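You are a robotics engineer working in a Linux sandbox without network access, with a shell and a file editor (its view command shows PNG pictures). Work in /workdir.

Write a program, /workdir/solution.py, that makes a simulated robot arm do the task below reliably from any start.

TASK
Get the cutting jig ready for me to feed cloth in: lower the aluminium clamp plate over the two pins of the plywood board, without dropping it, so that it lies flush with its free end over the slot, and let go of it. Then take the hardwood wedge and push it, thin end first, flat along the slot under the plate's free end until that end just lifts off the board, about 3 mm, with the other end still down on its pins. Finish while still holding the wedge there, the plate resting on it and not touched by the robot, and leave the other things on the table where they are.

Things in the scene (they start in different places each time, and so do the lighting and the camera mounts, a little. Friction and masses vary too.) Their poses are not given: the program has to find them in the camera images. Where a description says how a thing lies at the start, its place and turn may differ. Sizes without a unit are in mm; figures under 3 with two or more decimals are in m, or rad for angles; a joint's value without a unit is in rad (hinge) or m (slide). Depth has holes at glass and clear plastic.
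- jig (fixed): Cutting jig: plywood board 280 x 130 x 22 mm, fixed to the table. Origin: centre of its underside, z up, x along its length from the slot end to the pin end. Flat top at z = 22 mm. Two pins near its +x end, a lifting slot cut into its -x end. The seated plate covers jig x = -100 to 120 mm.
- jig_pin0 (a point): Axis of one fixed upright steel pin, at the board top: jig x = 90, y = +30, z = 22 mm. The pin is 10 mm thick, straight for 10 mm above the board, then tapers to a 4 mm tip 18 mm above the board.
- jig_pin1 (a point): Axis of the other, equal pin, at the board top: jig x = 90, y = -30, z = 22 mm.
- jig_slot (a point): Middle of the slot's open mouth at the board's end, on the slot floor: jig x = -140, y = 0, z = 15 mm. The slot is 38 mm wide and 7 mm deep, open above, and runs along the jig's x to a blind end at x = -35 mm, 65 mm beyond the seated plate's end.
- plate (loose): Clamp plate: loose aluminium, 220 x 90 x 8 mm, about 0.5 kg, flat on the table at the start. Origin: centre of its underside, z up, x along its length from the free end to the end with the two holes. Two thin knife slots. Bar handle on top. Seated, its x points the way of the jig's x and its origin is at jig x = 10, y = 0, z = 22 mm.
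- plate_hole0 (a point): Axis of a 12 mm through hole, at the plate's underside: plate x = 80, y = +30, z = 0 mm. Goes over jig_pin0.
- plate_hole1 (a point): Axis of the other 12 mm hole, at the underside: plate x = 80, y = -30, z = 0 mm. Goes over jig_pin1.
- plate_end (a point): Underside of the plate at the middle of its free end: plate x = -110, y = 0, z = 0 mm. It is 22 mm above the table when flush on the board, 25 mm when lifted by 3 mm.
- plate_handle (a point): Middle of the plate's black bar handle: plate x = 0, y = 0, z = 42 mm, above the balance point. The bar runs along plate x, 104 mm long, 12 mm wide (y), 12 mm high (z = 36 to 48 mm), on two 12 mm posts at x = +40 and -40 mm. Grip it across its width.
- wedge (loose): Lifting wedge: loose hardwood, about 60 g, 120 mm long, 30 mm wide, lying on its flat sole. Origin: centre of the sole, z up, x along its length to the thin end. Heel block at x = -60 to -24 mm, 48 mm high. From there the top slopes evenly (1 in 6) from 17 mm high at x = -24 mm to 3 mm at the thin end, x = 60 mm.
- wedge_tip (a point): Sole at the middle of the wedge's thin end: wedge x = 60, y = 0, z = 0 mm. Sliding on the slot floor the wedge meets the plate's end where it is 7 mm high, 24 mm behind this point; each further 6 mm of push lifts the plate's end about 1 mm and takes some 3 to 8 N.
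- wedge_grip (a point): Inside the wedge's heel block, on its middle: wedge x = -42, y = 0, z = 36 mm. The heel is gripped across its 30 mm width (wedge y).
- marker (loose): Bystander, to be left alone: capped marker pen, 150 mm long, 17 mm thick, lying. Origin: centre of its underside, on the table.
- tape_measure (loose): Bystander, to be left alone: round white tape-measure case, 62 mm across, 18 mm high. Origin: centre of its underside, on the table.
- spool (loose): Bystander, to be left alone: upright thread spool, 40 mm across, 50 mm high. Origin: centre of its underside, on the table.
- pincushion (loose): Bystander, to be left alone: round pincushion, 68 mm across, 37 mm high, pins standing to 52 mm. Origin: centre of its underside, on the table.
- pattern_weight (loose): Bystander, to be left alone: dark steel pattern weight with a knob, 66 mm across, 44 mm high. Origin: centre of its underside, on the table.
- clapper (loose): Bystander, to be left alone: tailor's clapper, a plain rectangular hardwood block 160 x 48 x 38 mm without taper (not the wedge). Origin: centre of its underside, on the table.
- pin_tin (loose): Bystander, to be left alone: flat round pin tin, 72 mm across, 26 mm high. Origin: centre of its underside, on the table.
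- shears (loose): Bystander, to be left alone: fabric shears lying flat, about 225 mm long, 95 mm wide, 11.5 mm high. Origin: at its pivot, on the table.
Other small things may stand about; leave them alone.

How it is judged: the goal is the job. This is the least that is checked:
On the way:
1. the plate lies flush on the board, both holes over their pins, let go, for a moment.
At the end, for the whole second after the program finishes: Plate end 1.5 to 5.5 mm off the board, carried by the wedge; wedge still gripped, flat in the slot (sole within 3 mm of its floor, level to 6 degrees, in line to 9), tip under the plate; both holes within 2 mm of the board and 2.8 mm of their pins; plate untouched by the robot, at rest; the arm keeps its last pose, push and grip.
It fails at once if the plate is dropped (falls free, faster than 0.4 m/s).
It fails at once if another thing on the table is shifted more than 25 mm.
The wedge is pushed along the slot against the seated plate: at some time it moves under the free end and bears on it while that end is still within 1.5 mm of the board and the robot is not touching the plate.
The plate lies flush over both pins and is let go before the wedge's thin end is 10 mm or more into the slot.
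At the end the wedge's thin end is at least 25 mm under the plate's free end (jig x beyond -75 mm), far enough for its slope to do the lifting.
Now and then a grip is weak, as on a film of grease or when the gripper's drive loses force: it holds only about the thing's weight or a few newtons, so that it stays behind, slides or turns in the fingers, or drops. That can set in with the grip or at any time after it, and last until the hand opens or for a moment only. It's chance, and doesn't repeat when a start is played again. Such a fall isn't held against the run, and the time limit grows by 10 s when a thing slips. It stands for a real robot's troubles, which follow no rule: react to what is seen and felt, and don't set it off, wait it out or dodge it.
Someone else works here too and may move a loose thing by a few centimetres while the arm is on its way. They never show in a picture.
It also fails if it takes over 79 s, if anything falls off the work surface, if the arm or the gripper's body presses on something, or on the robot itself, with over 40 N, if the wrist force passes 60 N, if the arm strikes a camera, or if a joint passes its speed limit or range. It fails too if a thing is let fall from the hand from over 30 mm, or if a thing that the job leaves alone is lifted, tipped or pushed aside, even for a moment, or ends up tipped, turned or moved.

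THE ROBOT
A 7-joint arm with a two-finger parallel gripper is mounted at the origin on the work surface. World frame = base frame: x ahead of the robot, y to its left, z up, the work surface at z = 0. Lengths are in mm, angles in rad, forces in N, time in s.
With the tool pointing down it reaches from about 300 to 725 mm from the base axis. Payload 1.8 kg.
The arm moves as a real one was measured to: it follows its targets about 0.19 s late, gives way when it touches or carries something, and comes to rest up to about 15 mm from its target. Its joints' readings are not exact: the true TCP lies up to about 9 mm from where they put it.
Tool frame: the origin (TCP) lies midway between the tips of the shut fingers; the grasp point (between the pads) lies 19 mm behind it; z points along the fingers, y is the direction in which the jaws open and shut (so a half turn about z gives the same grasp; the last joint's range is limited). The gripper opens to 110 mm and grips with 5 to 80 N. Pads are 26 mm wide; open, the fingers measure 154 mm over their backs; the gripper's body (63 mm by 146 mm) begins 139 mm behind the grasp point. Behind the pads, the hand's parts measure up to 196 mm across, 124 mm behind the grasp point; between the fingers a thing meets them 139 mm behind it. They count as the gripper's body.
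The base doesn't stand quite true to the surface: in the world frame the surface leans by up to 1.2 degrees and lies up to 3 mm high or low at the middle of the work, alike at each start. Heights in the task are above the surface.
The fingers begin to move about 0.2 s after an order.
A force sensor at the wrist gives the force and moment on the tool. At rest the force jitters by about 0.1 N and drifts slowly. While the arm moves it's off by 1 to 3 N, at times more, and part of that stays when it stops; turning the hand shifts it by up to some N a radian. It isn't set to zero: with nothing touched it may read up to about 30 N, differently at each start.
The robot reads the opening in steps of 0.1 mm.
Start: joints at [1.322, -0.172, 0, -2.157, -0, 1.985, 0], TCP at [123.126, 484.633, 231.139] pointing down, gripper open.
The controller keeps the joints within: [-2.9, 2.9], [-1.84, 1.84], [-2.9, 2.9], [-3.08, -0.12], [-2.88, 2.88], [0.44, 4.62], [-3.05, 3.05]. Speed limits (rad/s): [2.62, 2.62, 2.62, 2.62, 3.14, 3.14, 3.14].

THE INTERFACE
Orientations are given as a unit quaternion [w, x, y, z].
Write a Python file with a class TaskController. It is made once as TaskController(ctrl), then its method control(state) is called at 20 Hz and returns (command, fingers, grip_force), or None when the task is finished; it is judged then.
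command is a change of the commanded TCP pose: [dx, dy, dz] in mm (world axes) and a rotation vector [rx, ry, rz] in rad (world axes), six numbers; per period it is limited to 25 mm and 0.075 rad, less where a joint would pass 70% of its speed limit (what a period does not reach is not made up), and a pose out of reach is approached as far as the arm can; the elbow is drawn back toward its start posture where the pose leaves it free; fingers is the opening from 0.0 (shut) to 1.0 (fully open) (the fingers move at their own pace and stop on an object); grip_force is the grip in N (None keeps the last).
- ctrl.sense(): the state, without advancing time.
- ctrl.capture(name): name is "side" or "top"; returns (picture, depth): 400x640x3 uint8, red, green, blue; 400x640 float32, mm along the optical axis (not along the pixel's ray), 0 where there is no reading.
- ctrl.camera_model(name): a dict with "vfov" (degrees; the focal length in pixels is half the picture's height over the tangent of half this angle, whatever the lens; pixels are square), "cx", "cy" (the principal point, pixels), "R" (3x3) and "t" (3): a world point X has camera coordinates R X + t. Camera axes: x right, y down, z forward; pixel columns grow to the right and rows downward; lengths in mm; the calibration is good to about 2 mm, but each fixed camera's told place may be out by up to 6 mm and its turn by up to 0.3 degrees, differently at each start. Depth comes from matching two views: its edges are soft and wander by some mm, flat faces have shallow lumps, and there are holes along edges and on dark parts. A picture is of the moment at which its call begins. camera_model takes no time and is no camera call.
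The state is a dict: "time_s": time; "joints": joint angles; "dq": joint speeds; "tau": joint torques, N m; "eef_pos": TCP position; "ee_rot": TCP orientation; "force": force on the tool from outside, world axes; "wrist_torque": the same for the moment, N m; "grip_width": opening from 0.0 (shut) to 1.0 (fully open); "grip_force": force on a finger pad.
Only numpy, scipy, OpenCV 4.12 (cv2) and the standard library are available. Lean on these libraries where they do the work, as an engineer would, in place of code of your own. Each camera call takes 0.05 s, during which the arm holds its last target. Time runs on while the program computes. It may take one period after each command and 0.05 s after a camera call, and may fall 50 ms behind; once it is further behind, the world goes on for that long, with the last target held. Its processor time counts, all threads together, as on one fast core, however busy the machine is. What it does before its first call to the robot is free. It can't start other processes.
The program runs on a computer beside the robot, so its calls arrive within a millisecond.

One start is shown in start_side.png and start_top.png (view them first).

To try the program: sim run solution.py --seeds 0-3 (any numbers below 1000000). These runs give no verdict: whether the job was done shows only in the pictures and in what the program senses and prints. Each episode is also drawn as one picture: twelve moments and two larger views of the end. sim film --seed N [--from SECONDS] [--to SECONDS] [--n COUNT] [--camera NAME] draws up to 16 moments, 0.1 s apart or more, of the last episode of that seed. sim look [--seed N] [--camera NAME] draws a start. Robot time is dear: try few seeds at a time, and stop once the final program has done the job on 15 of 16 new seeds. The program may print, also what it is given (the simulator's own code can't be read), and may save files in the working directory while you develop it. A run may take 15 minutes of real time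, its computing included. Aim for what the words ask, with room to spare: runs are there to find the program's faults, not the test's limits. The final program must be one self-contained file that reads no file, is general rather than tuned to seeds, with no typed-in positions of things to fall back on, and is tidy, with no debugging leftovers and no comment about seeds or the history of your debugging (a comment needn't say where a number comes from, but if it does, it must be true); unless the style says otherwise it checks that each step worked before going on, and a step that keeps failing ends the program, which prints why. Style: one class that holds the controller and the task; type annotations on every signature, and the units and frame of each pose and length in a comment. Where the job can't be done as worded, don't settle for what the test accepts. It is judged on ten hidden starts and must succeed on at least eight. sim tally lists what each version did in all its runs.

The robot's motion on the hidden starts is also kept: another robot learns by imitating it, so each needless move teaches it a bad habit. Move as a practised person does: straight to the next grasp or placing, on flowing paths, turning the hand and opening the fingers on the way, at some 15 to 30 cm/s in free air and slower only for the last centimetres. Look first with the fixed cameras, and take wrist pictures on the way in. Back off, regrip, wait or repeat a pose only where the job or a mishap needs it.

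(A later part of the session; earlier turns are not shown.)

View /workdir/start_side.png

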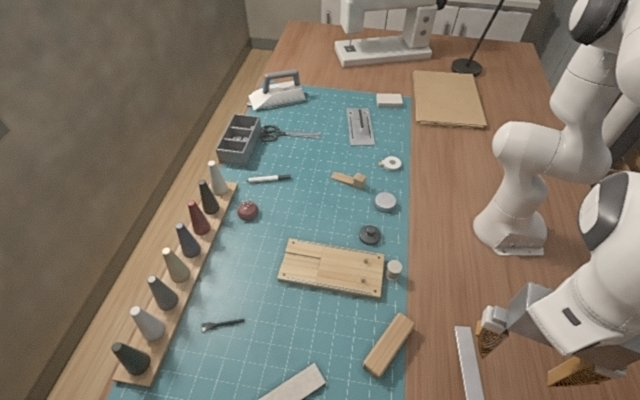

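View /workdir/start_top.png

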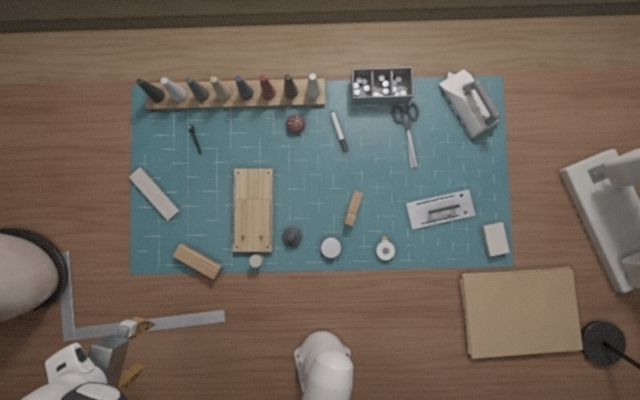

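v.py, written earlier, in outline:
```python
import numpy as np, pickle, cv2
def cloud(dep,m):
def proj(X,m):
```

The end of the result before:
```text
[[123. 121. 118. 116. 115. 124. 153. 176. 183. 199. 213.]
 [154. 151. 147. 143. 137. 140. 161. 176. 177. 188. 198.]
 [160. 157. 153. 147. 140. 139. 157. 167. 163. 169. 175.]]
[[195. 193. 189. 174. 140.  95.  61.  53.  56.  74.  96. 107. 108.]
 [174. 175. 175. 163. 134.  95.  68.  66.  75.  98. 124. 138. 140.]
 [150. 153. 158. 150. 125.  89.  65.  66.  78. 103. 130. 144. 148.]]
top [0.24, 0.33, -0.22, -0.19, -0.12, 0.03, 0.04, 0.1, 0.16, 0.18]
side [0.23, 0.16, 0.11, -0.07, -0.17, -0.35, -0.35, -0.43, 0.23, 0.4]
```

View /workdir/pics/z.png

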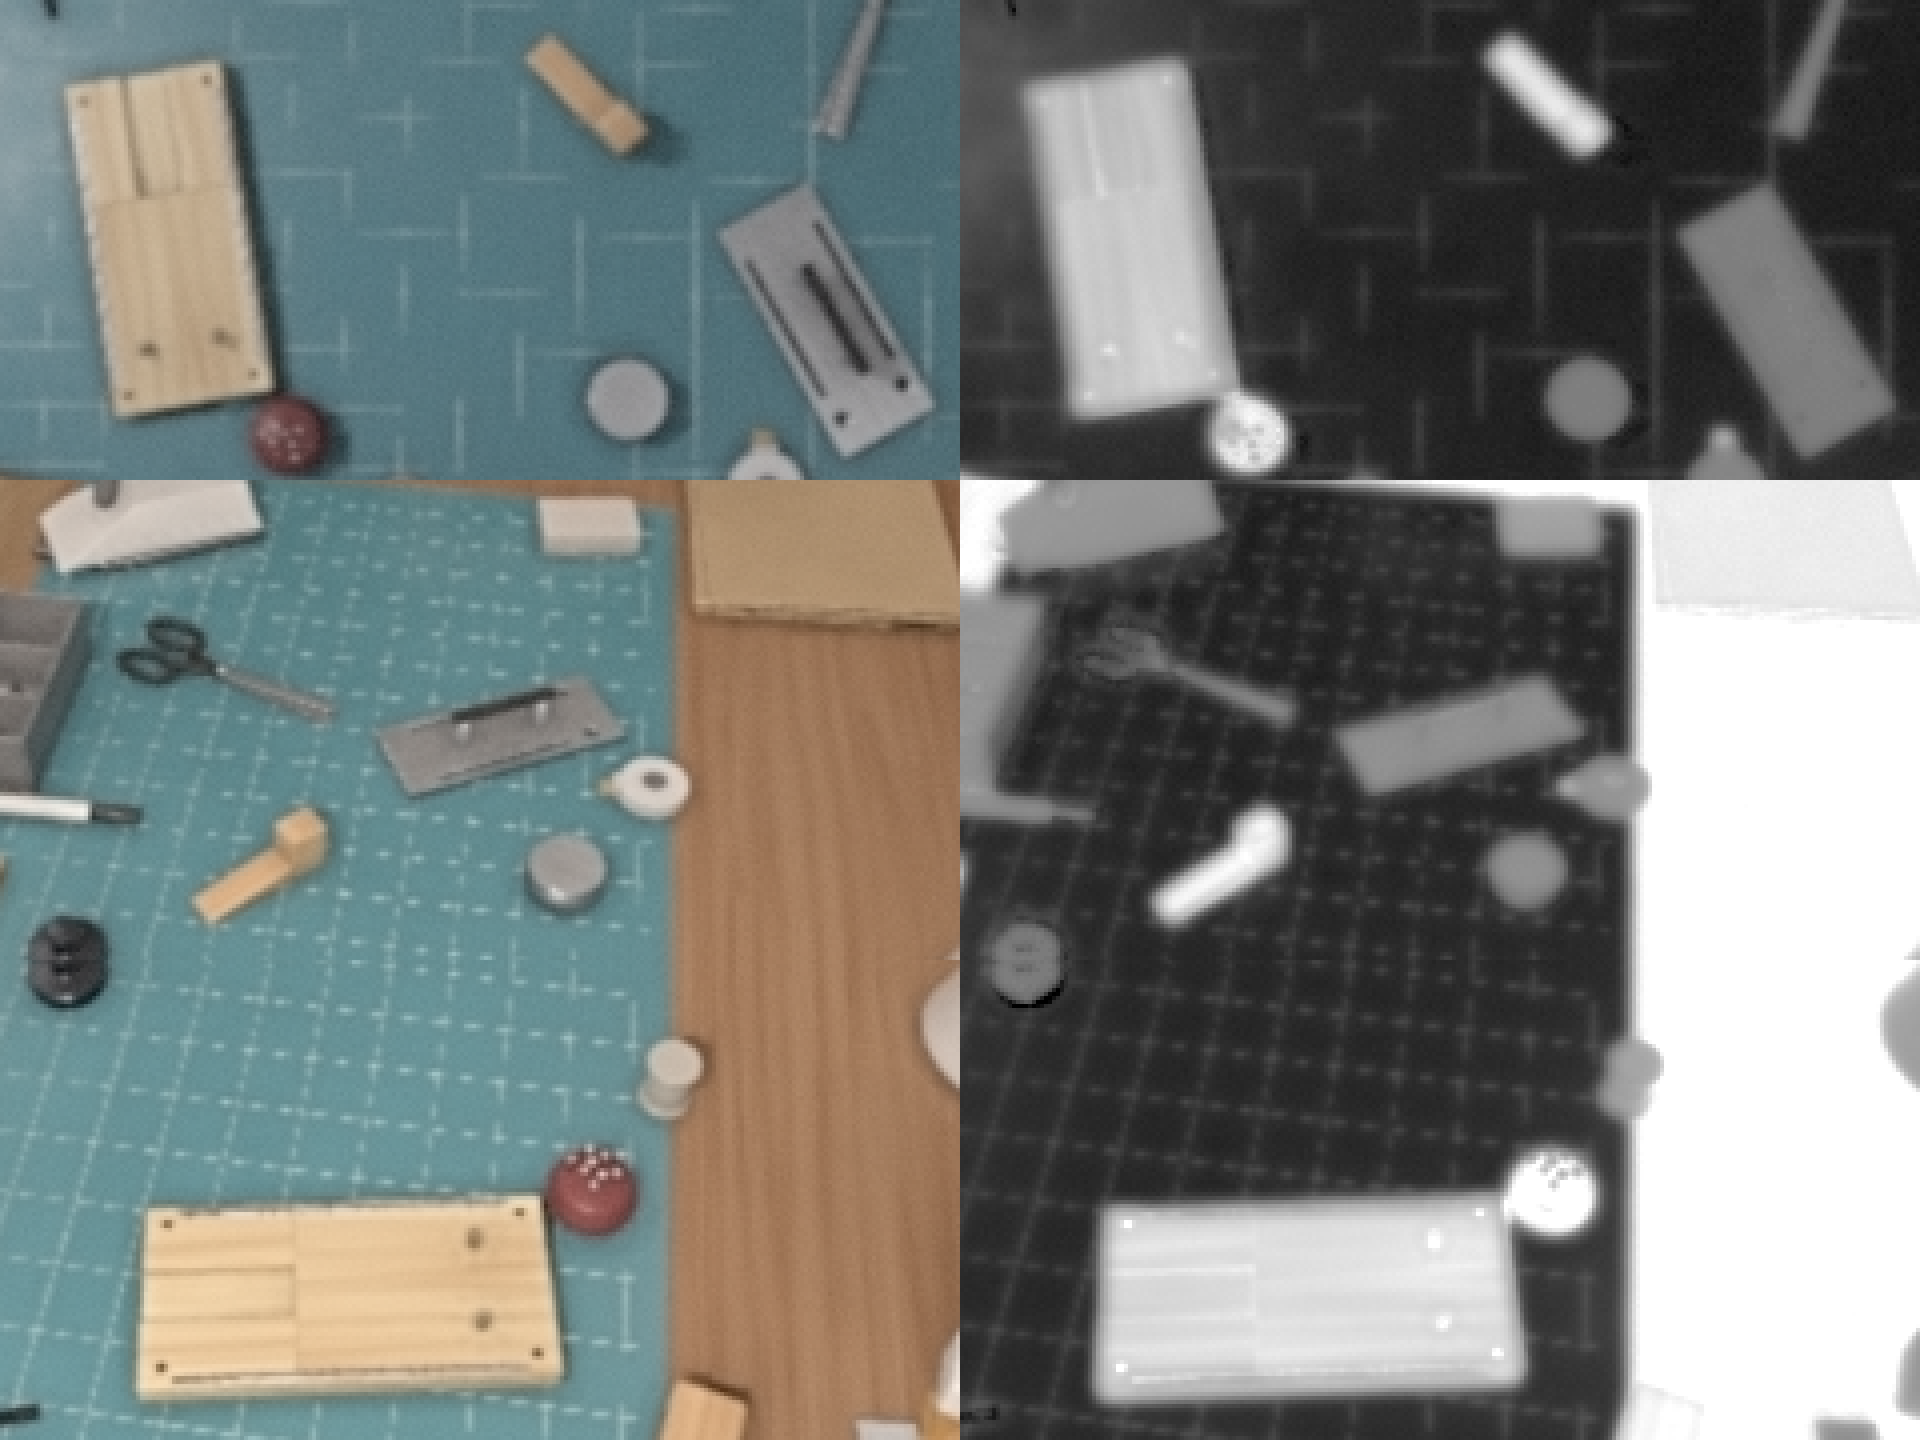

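```bash
cd /workdir; cat > per.py <<'E'
import numpy as np, cv2, pickle, time
from scipy import ndimage as ndi
from scipy.spatial.transform import Rotation as Rot
from v import cloud, proj, plane
def T_(p=(0,0,0),yaw=0.):
    T=np.eye(4);c,s=np.cos(yaw),np.sin(yaw);T[:2,:2]=[[c,-s],[s,c]];T[:3,3]=p;return T
def ap(T,X): return np.asarray(X,float)@T[:3,:3].T+T[:3,3]
def yaw(T): return np.arctan2(T[1,0],T[0,0])
def box(x0,x1,w,z0,za,zb=None):
    zb=za if zb is None else zb
    return np.array([[x,y,z] for x,zt in((x0,za),(x1,zb)) for y in(-w/2,w/2) for z in(z0,zt)],float)
PARTS={'jig':[box(-140,140,130,0,22)],'plate':[box(-110,110,90,0,8),box(-52,52,12,36,48)],'wedge':[box(-60,-24,30,0,48),box(-24,60,30,0,17,3)]}
def samp(im,uv):
    sh=uv.shape[:-1];uv=uv.reshape(sh[0],-1,2).astype(np.float32)
    return cv2.remap(im,uv,None,cv2.INTER_LINEAR,borderMode=cv2.BORDER_REPLICATE).reshape(sh)
def level(m,dep):
    c,_=plane(cloud(dep,m)[::3,::3],dep[::3,::3])
    T=T_((500,0,c[2]));T[:3,:3]=Rot.from_rotvec([c[1],-c[0],0]).as_matrix();T=T@T_((-500,0,0))
    return moved(m,T),c
def moved(m,T): return dict(m,R=m['R']@T[:3,:3],t=m['R']@T[:3,3]+m['t'])
def view(im,dep,m):
    f=im.astype(np.float32);h=cloud(dep,m)[...,2].astype(np.float32)
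    hole=dep==0;h[hole]=-50;h[hole]=cv2.dilate(h,np.ones((5,5)))[hole]
    return dict(m=m,im=im,gray=cv2.cvtColor(f,cv2.COLOR_RGB2GRAY),warm=f[...,0]-f[...,2],h=h,dep=dep)
def coarse(v,name):
    S=4.;X,Y=np.mgrid[180:820:S,-600:600:S];z={'jig':22,'plate':8,'wedge':15}[name]
    uv=proj(np.dstack([X,Y,0*X+z]),v['m'])
    c=samp(v['warm']/(cv2.GaussianBlur(v['gray'],(0,0),1.5)+5),uv);h=samp(v['h'],uv)
    L,W={'jig':(140,65),'plate':(110,45),'wedge':(60,15)}[name]
    if name=='plate': M=(c>-.1)&(c<.14)&(h<60)
    elif name=='jig': M=(c>.05)&(h>10)&(h<35)
    else: M=(c>.1)&(h<60)
    M=M.astype(np.float32);best=[]
    n=int((np.hypot(L,W)+16)/S);a,b=np.mgrid[-n:n+1,-n:n+1]*S
    for th in np.arange(0,np.pi,np.pi/30):
        x=a*np.cos(th)+b*np.sin(th);y=-a*np.sin(th)+b*np.cos(th);d=np.maximum(abs(x)-L,abs(y)-W)
        i=d<0;o=(d>3)&(d<15);r=cv2.filter2D(M,-1,(i/i.sum()-o/o.sum()).astype(np.float32))
        k=np.unravel_index(r.argmax(),r.shape);best.append((r[k],X[k],Y[k],th))
    s,x,y,th=max(best)
    def cue(T):
        g=lambda k,P:samp(v[k],proj(ap(T,P),v['m'])).mean()
        if name=='jig': return -g('h',[[x,y,15] for x in range(-130,-40,5) for y in(-8,0,8)])+g('h',[[x,y,22] for x in range(-130,-40,5) for y in(-45,-35,35,45)])
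        if name=='wedge': return g('h',[[x,0,48] for x in(-50,-42,-34)])
        return -g('gray',[[80,30,8],[80,-30,8]])/g('gray',[[80,0,8],[98,30,8],[98,-30,8]])
    Ts=[fit([v],name,T_((x,y,0),t))[0] for t in(th,th-np.pi)]
    return max(Ts,key=cue),s,[round(float(cue(T)),2) for T in Ts]
def outline(v,name,T):
    P=[];N=[];uvs=[proj(ap(T,p),v['m']).astype(np.float32) for p in PARTS[name]];hs=[cv2.convexHull(u,returnPoints=False)[:,0] for u in uvs]
    for k,(p,u,h) in enumerate(zip(PARTS[name],uvs,hs)):
        if name=='plate' and k: continue
        for i,j in zip(h,np.roll(h,-1)):
            e=u[j]-u[i];l=np.hypot(*e)
            if l<6: continue
            n=np.array([e[1],-e[0]])/l
            for t in np.linspace(2.5/l,1-2.5/l,max(2,int(l/2))):
                q=u[i]+t*e+2*n
                if all(cv2.pointPolygonTest(uvs[o][hs[o]],(float(q[0]),float(q[1])),True)<-1.5 for o in range(len(hs)) if o!=k):
                    P.append(p[i]+t*(p[j]-p[i]));N.append(n)
    return np.array(P),np.array(N)
def fit(vs,name,T,free=(0,1,5)):
    for rng in(5,3,2):
        Js=[];rs=[]
        for v in vs:
            P,N=outline(v,name,T);X=ap(T,P);uv=proj(X,v['m']);s=np.arange(-rng-3,rng+3.01,.25)
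            pr=samp(v['warm'],uv[:,None]+s[None,:,None]*N[:,None]);g=abs(ndi.gaussian_filter1d(pr,3,axis=1,order=1))[:,12:-12]*4
            k=g.argmax(1);ok=(k>0)&(k<g.shape[1]-1)&(g.max(1)>3);k=k.clip(1,g.shape[1]-2);i=np.arange(len(k))
            r=s[12:-12][k]+.125*(g[i,k-1]-g[i,k+1])/(g[i,k-1]-2*g[i,k]+g[i,k+1]-1e-9)
            G=np.stack([((proj(X+e,v['m'])-uv)*N).sum(1) for e in np.eye(3)],1)
            Js.append(np.c_[G,np.cross(X-T[:3,3],G)][ok]);rs.append(r[ok])
        J=np.vstack(Js)[:,free];r=np.concatenate(rs);J=np.c_[J,np.ones(len(r))];w=np.ones(len(r))
        for _ in range(5):
            d=np.linalg.lstsq(J*w[:,None],r*w,rcond=None)[0];e=r-J@d;w=1/np.sqrt(1+(e/.4)**2)
        x=np.zeros(6);x[list(free)]=d[:-1];T=T.copy();T[:3,3]+=x[:3];T[:3,:3]=Rot.from_rotvec(x[3:]).as_matrix()@T[:3,:3]
    return T,d[-1],np.median(abs(e))
if __name__=='__main__':
    np.set_printoptions(precision=2,suppress=True);O={}
    for s in range(8):
        d=pickle.load(open(f'data/s{s}.pkl','rb'));V={n:view(*d[n][0],level(d[n+'_m'],d[n][0][1])[0]) for n in('top','side')}
        for name in PARTS:
            t=time.process_time();T,sc,cu=coarse(V['top'],name);t=time.process_time()-t;T,b,e=fit([V['top']],name,T);T2,b2,e2=fit([V['side']],name,fit([V['side']],name,T)[0])
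            print(s,name,T[:2,3],'%.1f'%np.degrees(yaw(T)),'sc %.2f'%sc,cu,'side-top',(T2-T)[:2,3],'%.2f'%np.degrees(yaw(T2)-yaw(T)),np.array([b,b2,e,e2,t]))
            for n,TT in(('top',T),('side',T2)):
                if name!='wedge':
                    y,x=np.mgrid[-80:80:1/3,-150:150:1/3];uv=proj(ap(TT,np.dstack([x,y,0*x+(22 if name=='jig' else 8)])),V[n]['m'])
                    O.setdefault((name,n),[]).append(cv2.remap(V[n]['im'],uv.astype(np.float32),None,cv2.INTER_CUBIC))
    O={k:np.mean(v,0) for k,v in O.items()};pickle.dump(O,open('data/O.pkl','wb'))
    cv2.imwrite('pics/z.png',np.vstack([np.hstack([O[a,n] for n in('top','side')]) for a in('jig','plate')])[...,::-1].astype(np.uint8))
E
python3 per.py
```

View /workdir/pics/z.png

```text
0 jig [491.23 253.89] -177.9 sc 0.96 [2.54, 4.31] side-top [-8.83  1.07] 0.14 [ 0.27 -0.08  0.21  0.23  0.07]
0 plate [ 473.15 -327.53] -140.9 sc 0.89 [-0.98, -0.48] side-top [-6.81  0.45] 0.04 [ 0.66 -0.3   0.12  0.15  0.06]
0 wedge [ 515.96 -109.91] 110.5 sc 0.94 [45.54, 4.68] side-top [-8.08  1.97] -0.52 [0.34 0.05 0.14 0.22 0.07]
1 jig [582.96 140.27] -164.6 sc 0.93 [1.96, 5.18] side-top [  4.51 -11.72] -0.07 [ 0.21 -0.06  0.16  0.28  0.07]
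1 plate [ 466.51 -429.74] -142.2 sc 0.96 [-0.97, -0.53] side-top [  1.77 -15.67] -0.23 [ 0.48 -0.22  0.16  0.19  0.06]
1 wedge [ 604.88 -176.41] -82.7 sc 0.93 [2.53, 43.63] side-top [  2.32 -14.09] 0.19 [0.08 0.09 0.22 0.16 0.07]
2 jig [498.89 296.94] -169.2 sc 0.94 [-1.28, 7.02] side-top [2.05 5.72] 0.41 [0.27 0.12 0.31 0.16 0.06]
2 plate [ 438.04 -260.57] -150.4 sc 0.95 [-0.99, -0.41] side-top [4.71 4.41] 0.29 [ 0.54 -0.26  0.13  0.15  0.06]
2 wedge [627.78 -51.68] 43.8 sc 0.94 [44.88, 4.42] side-top [3.09 4.74] -0.20 [ 0.26 -0.11  0.1   0.17  0.07]
3 jig [504.66 138.32] 167.6 sc 0.93 [9.2, 1.29] side-top [-0.01  7.35] 0.25 [ 0.08 -0.16  0.23  0.13  0.06]
3 plate [ 476.81 -278.04] 80.4 sc 0.94 [-0.45, -0.99] side-top [-1.09  4.48] 0.07 [0.53 0.13 0.13 0.18 0.07]
3 wedge [581.32 -19.37] -14.3 sc 0.93 [3.31, 43.77] side-top [0.27 5.59] 0.15 [ 0.44 -0.11  0.12  0.23  0.07]
Traceback (most recent call last):
  File "/workdir/per.py", line 80, in <module>
    t=time.process_time();T,sc,cu=coarse(V['top'],name);t=time.process_time()-t;T,b,e=fit([V['top']],name,T);T2,b2,e2=fit([V['side']],name,fit([V['side']],name,T)[0])
                                  ~~~~~~^^^^^^^^^^^^^^^
  File "/workdir/per.py", line 45, in coarse
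    Ts=[fit([v],name,T_((x,y,0),t))[0] for t in(th,th-np.pi)]
        ~~~^^^^^^^^^^^^^^^^^^^^^^^^
  File "/workdir/per.py", line 64, in fit
    P,N=outline(v,name,T);X=ap(T,P);uv=proj(X,v['m']);s=np.arange(-rng-3,rng+3.01,.25)
                            ~~^^^^^
  File "/workdir/per.py", line 7, in ap
    def ap(T,X): return np.asarray(X,float)@T[:3,:3].T+T[:3,3]
                        ~~~~~~~~~~~~~~~~~~~^~~~~~~~~~~
ValueError: matmul: Input operand 1 has a mismatch in its core dimension 0, with gufunc signature (n?,k),(k,m?)->(n?,m?) (size 3 is different from 0)
```

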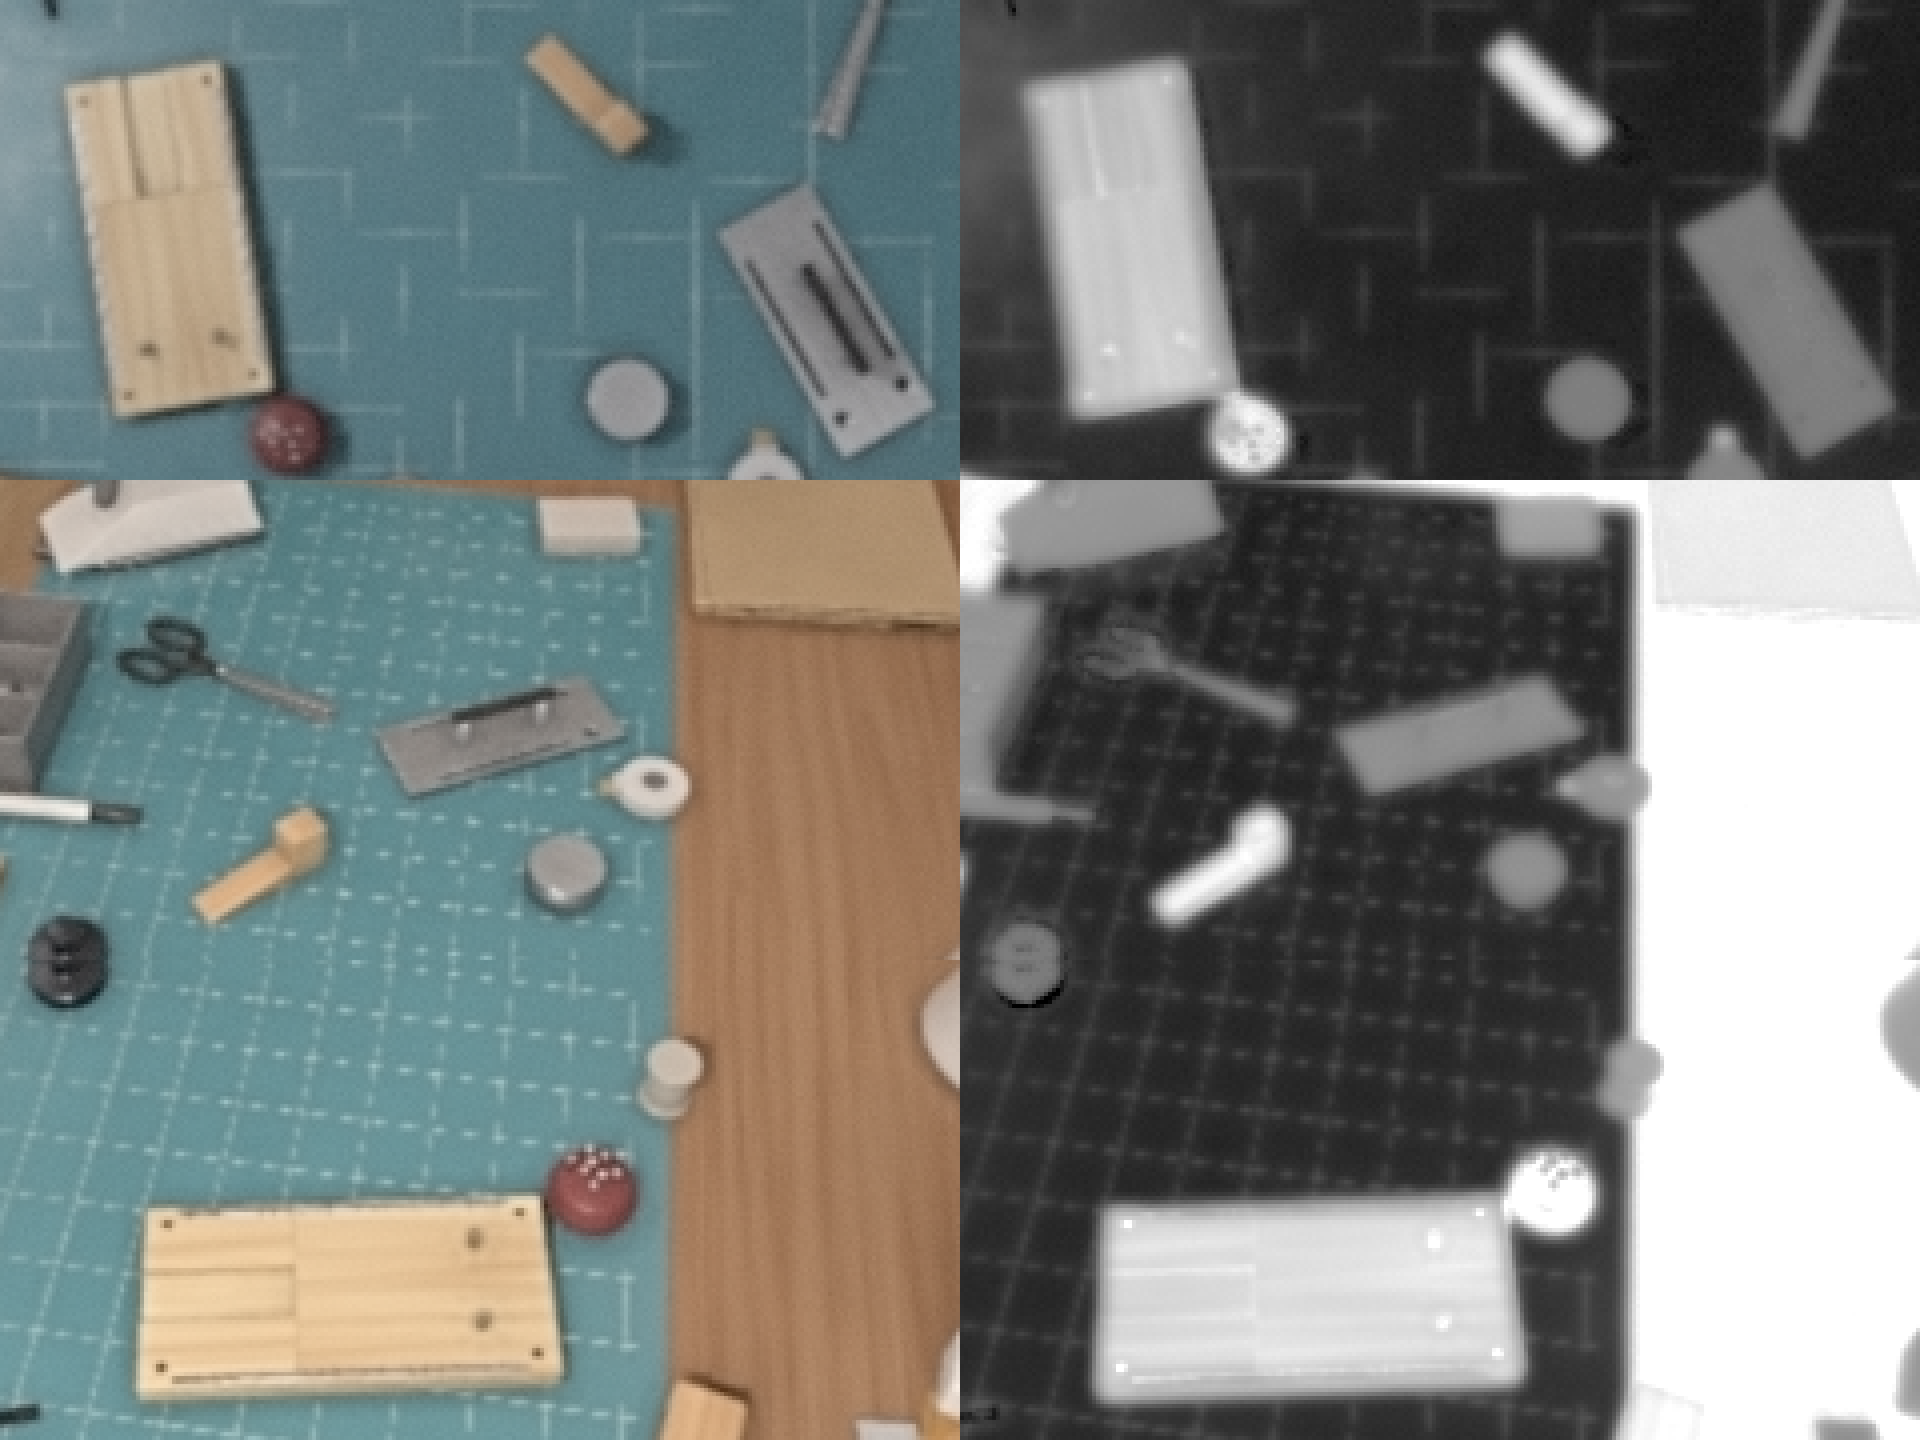

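```bash
cd /workdir; cat > v3.py <<'E'
from per import *
for s in range(8):
    d=pickle.load(open(f'data/s{s}.pkl','rb'))
    im=np.mean([x[0] for x in d['top']],0);g=ndi.gaussian_filter(im.mean(2),(1,2),order=(1,0))[2:50]
    t=np.arange(5,635);k=g[:,t].argmax(0).clip(1,46);p=k+.5*(g[k-1,t]-g[k+1,t])/(g[k-1,t]-2*g[k,t]+g[k+1,t])
    r=p-np.polyval(np.polyfit(t,p,1),t);print(s,[round(float(np.median(x)),2) for x in np.array_split(r,10)])
R=[]
for s in range(8):
    d=pickle.load(open(f'data/s{s}.pkl','rb'));v=view(*d['top'][0],level(d['top_m'],d['top'][0][1])[0])
    c=v['warm']/(cv2.GaussianBlur(v['gray'],(0,0),1.5)+5)
    print(s,np.histogram(c[130:270,200:480],np.arange(-.6,.7,.05))[0])
E
python3 v3.py
```

```text
0 [-3.24, -4.22, -2.74, -4.27, -3.54, -3.34, -8.24, 5.33, -2.82, -0.47]
1 [-4.87, 1.93, 3.53, 2.87, 1.98, 1.13, 0.45, -0.4, -1.32, -2.23]
2 [2.25, 6.24, 2.65, 6.77, 2.93, 6.86, -4.36, 6.26, 3.64, 7.27]
3 [-0.07, 0.27, -0.11, -0.0, -0.21, -0.3, 0.04, -0.05, 0.08, -0.03]
4 [-6.95, -0.35, -6.73, 0.01, -5.98, -5.45, -1.73, 1.32, -4.96, 1.84]
5 [3.64, 1.96, -2.97, 2.63, -2.41, 3.34, -1.75, -1.75, -0.68, 5.48]
6 [-1.0, -0.42, 0.55, 1.25, 2.77, -3.99, 0.64, 1.44, 1.67, -1.12]
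7 [2.36, 4.3, 5.87, 5.48, -5.26, -5.12, -2.02, -10.51, 15.26, -16.11]
0 [    0     0     0     0  3202 18153  6491  1659  1102   666   706  1028
  2260   247   264   367   931  1945   147    17    15     0     0     0
     0]
1 [    0     0     0     0   776 18287 10381  1047   712   663   828  1114
  1696   226   188   256   441  1877   561   118    26     3     0     0
     0]
2 [    0     0     0     6 15042 11002  3339  1098   646   586   725  2046
   577   333   268   350   816  1858   310   164    32     2     0     0
     0]
3 [    0     0     0     0  3442 17606  6889  2191  1107   637   703  1504
  1291   269   237   294   472  2090   414    49     5     0     0     0
     0]
4 [    0     0     0     0  1178 20305  7937   962   691   619   647   990
  2146   217   186   231   328   892  1814    39    18     0     0     0
     0]
5 [    0     0     0    34 12053 13320  3327  1641   649   631   805  2088
   504   256   250   303   488  2004   791    36    20     0     0     0
     0]
6 [    0     0     0     0     0 18327 10639  1213   764   677   697  1929
  1042   273   220   288   412  2012   707     0     0     0     0     0
     0]
7 [    0     0     0     0  7664 15840  5710  1314   700   644   855  2262
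   426   212   189   233   321  1176  1592    52    10     0     0     0
     0]
```

```bash
cd /workdir; python3 - <<'E'
import re
s=open('per.py').read()
s=s.replace("d=np.linalg.lstsq(J*w[:,None],r*w,rcond=None)[0]","A=J*w[:,None];d=np.linalg.solve(A.T@A+np.diag(np.r_[np.array([.01,.01,.01,100,100,100])[list(free)],5]),A.T@(r*w))")
s=s.replace("X,Y=np.mgrid[180:820:S,-600:600:S]","X,Y=np.mgrid[100:900:S,-680:680:S]").replace("k=np.unravel_index(r.argmax()","r[(np.hypot(X,Y)>760)|(X<250)]=0;k=np.unravel_index(r.argmax()")
open('per.py','w').write(s)
E
python3 per.py; cat > v3.py <<'E'
from per import *
for s in range(8):
    d=pickle.load(open(f'data/s{s}.pkl','rb'))
    im=np.mean([x[0] for x in d['side']],0);g=ndi.gaussian_filter(im[...,0]-im[...,2],(1,1),order=(0,1))[:,385:440].T
    t=np.arange(105,398);k=g[:,t].argmax(0).clip(1,52);p=k+.5*(g[k-1,t]-g[k+1,t])/(g[k-1,t]-2*g[k,t]+g[k+1,t]);w=t>0
    for th in(5,2,1,1): r=p-np.polyval(np.polyfit(t[w],p[w],1),t);w=abs(r)<th
    print(s,[round(float(np.median(x)),2) for x in np.array_split(r,10)])
E
python3 v3.py
```

View /workdir/pics/z.png

```text
0 jig [491.24 253.88] -177.9 sc 0.96 [2.53, 4.31] side-top [-8.83  1.07] 0.17 [ 0.25 -0.08  0.23  0.2   0.08]
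0 plate [ 473.15 -327.51] -140.9 sc 0.89 [-0.98, -0.48] side-top [-6.74  0.49] 0.02 [ 0.61 -0.26  0.12  0.16  0.12]
0 wedge [ 515.95 -109.9 ] 110.6 sc 0.94 [45.52, 4.89] side-top [-8.12  2.13] -0.54 [0.29 0.03 0.15 0.22 0.09]
1 jig [582.94 140.27] -164.6 sc 0.93 [1.97, 5.18] side-top [  4.57 -11.71] -0.07 [ 0.2  -0.07  0.15  0.27  0.08]
1 plate [ 466.5  -429.75] -142.2 sc 0.96 [-0.97, -0.53] side-top [  1.81 -15.81] -0.04 [ 0.43 -0.17  0.18  0.22  0.12]
1 wedge [ 604.99 -176.55] -82.8 sc 0.93 [0.89, 43.69] side-top [  2.17 -13.95] 0.24 [0.05 0.07 0.24 0.17 0.09]
2 jig [499.03 296.93] -169.2 sc 0.94 [-1.31, 7.03] side-top [1.91 5.74] 0.38 [0.24 0.11 0.31 0.17 0.08]
2 plate [ 438.04 -260.57] -150.4 sc 0.95 [-0.99, -0.4] side-top [4.63 4.35] 0.29 [ 0.5  -0.24  0.14  0.13  0.12]
2 wedge [627.83 -51.65] 43.9 sc 0.94 [44.88, 4.53] side-top [3.03 4.67] -0.21 [ 0.22 -0.09  0.15  0.16  0.09]
3 jig [504.67 138.33] 167.6 sc 0.93 [9.2, 1.29] side-top [-0.    7.32] 0.25 [ 0.08 -0.15  0.23  0.13  0.08]
3 plate [ 476.81 -278.09] 80.4 sc 0.94 [-0.45, -0.99] side-top [-1.05  4.56] 0.07 [0.48 0.11 0.13 0.19 0.12]
3 wedge [581.31 -19.31] -14.3 sc 0.93 [2.64, 43.76] side-top [0.2  5.54] 0.02 [ 0.36 -0.08  0.17  0.25  0.09]
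4 jig [494.01 241.37] 165.2 sc 0.93 [6.46, -0.94] side-top [ 1.67 -2.98] 0.51 [ 0.09 -0.12  0.28  0.3   0.08]
4 plate [ 436.72 -305.01] -153.9 sc 0.98 [-0.97, -0.5] side-top [ 6.47 -6.82] 0.58 [ 0.57 -0.22  0.11  0.21  0.12]
4 wedge [535.32 -99.73] 22.2 sc 0.94 [41.54, 5.01] side-top [ 5.09 -4.54] -0.71 [ 0.23 -0.2   0.16  0.16  0.09]
5 jig [542.42 209.21] 172.5 sc 0.96 [9.25, -2.59] side-top [0.04 1.33] 0.33 [ 0.17 -0.13  0.22  0.12  0.09]
5 plate [ 435.13 -339.57] 12.7 sc 0.95 [-0.5, -0.97] side-top [ 3.92 -1.22] -0.00 [ 0.52 -0.19  0.17  0.18  0.13]
5 wedge [565.8  -47.03] 102.6 sc 0.90 [47.71, 5.25] side-top [0.9  1.06] 0.13 [0.23 0.22 0.17 0.17 0.09]
6 jig [484.72 297.1 ] 163.8 sc 0.94 [7.8, 0.97] side-top [3.48 6.34] -0.17 [-0.15  0.04  0.22  0.21  0.09]
6 plate [ 400.45 -336.22] 2.6 sc 0.95 [-0.63, -0.96] side-top [ 0.38 -3.56] -0.07 [ 0.36 -0.15  0.14  0.13  0.12]
6 wedge [ 648.29 -136.77] 106.5 sc 0.96 [42.95, 7.08] side-top [ 3.53 -0.35] -0.87 [0.12 0.14 0.19 0.17 0.09]
7 jig [528.24 234.86] 163.9 sc 0.94 [6.13, 0.13] side-top [4.39 5.88] 0.14 [-0.13 -0.1   0.23  0.14  0.09]
7 plate [ 439.39 -374.05] 26.4 sc 0.93 [-0.47, -1.04] side-top [ 4.02 -2.39] 0.02 [ 0.39 -0.07  0.15  0.18  0.12]
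7 wedge [631.48 -63.43] -8.3 sc 0.89 [3.22, 47.18] side-top [4.92 1.94] -0.31 [ 0.29 -0.16  0.15  0.19  0.09]
0 [0.04, 0.06, -0.06, -0.27, -0.07, 0.05, 0.01, -12.63, -0.04, -0.12]
1 [0.07, 0.06, -0.05, -0.03, 0.06, -0.03, -0.07, -13.89, -17.45, -19.64]
2 [-0.08, -0.03, -0.16, -0.03, -5.23, 0.23, 0.14, -1.24, -8.18, -3.04]
3 [0.03, 0.06, -0.36, -0.09, -0.03, -0.1, -0.08, -0.06, 1.01, -0.11]
4 [-1.39, -0.52, 0.19, 0.91, 1.94, 2.64, 3.35, 3.78, -8.18, -16.6]
5 [-0.03, 0.04, 0.01, 0.02, 0.01, -0.02, -0.05, -0.15, -0.0, -0.01]
6 [0.06, 0.15, -0.13, -0.0, -0.08, 0.01, 0.05, -15.08, 0.31, -0.11]
7 [-0.03, 0.04, 0.01, 0.02, -0.03, 0.0, -0.03, -6.35, 0.35, -0.05]
```

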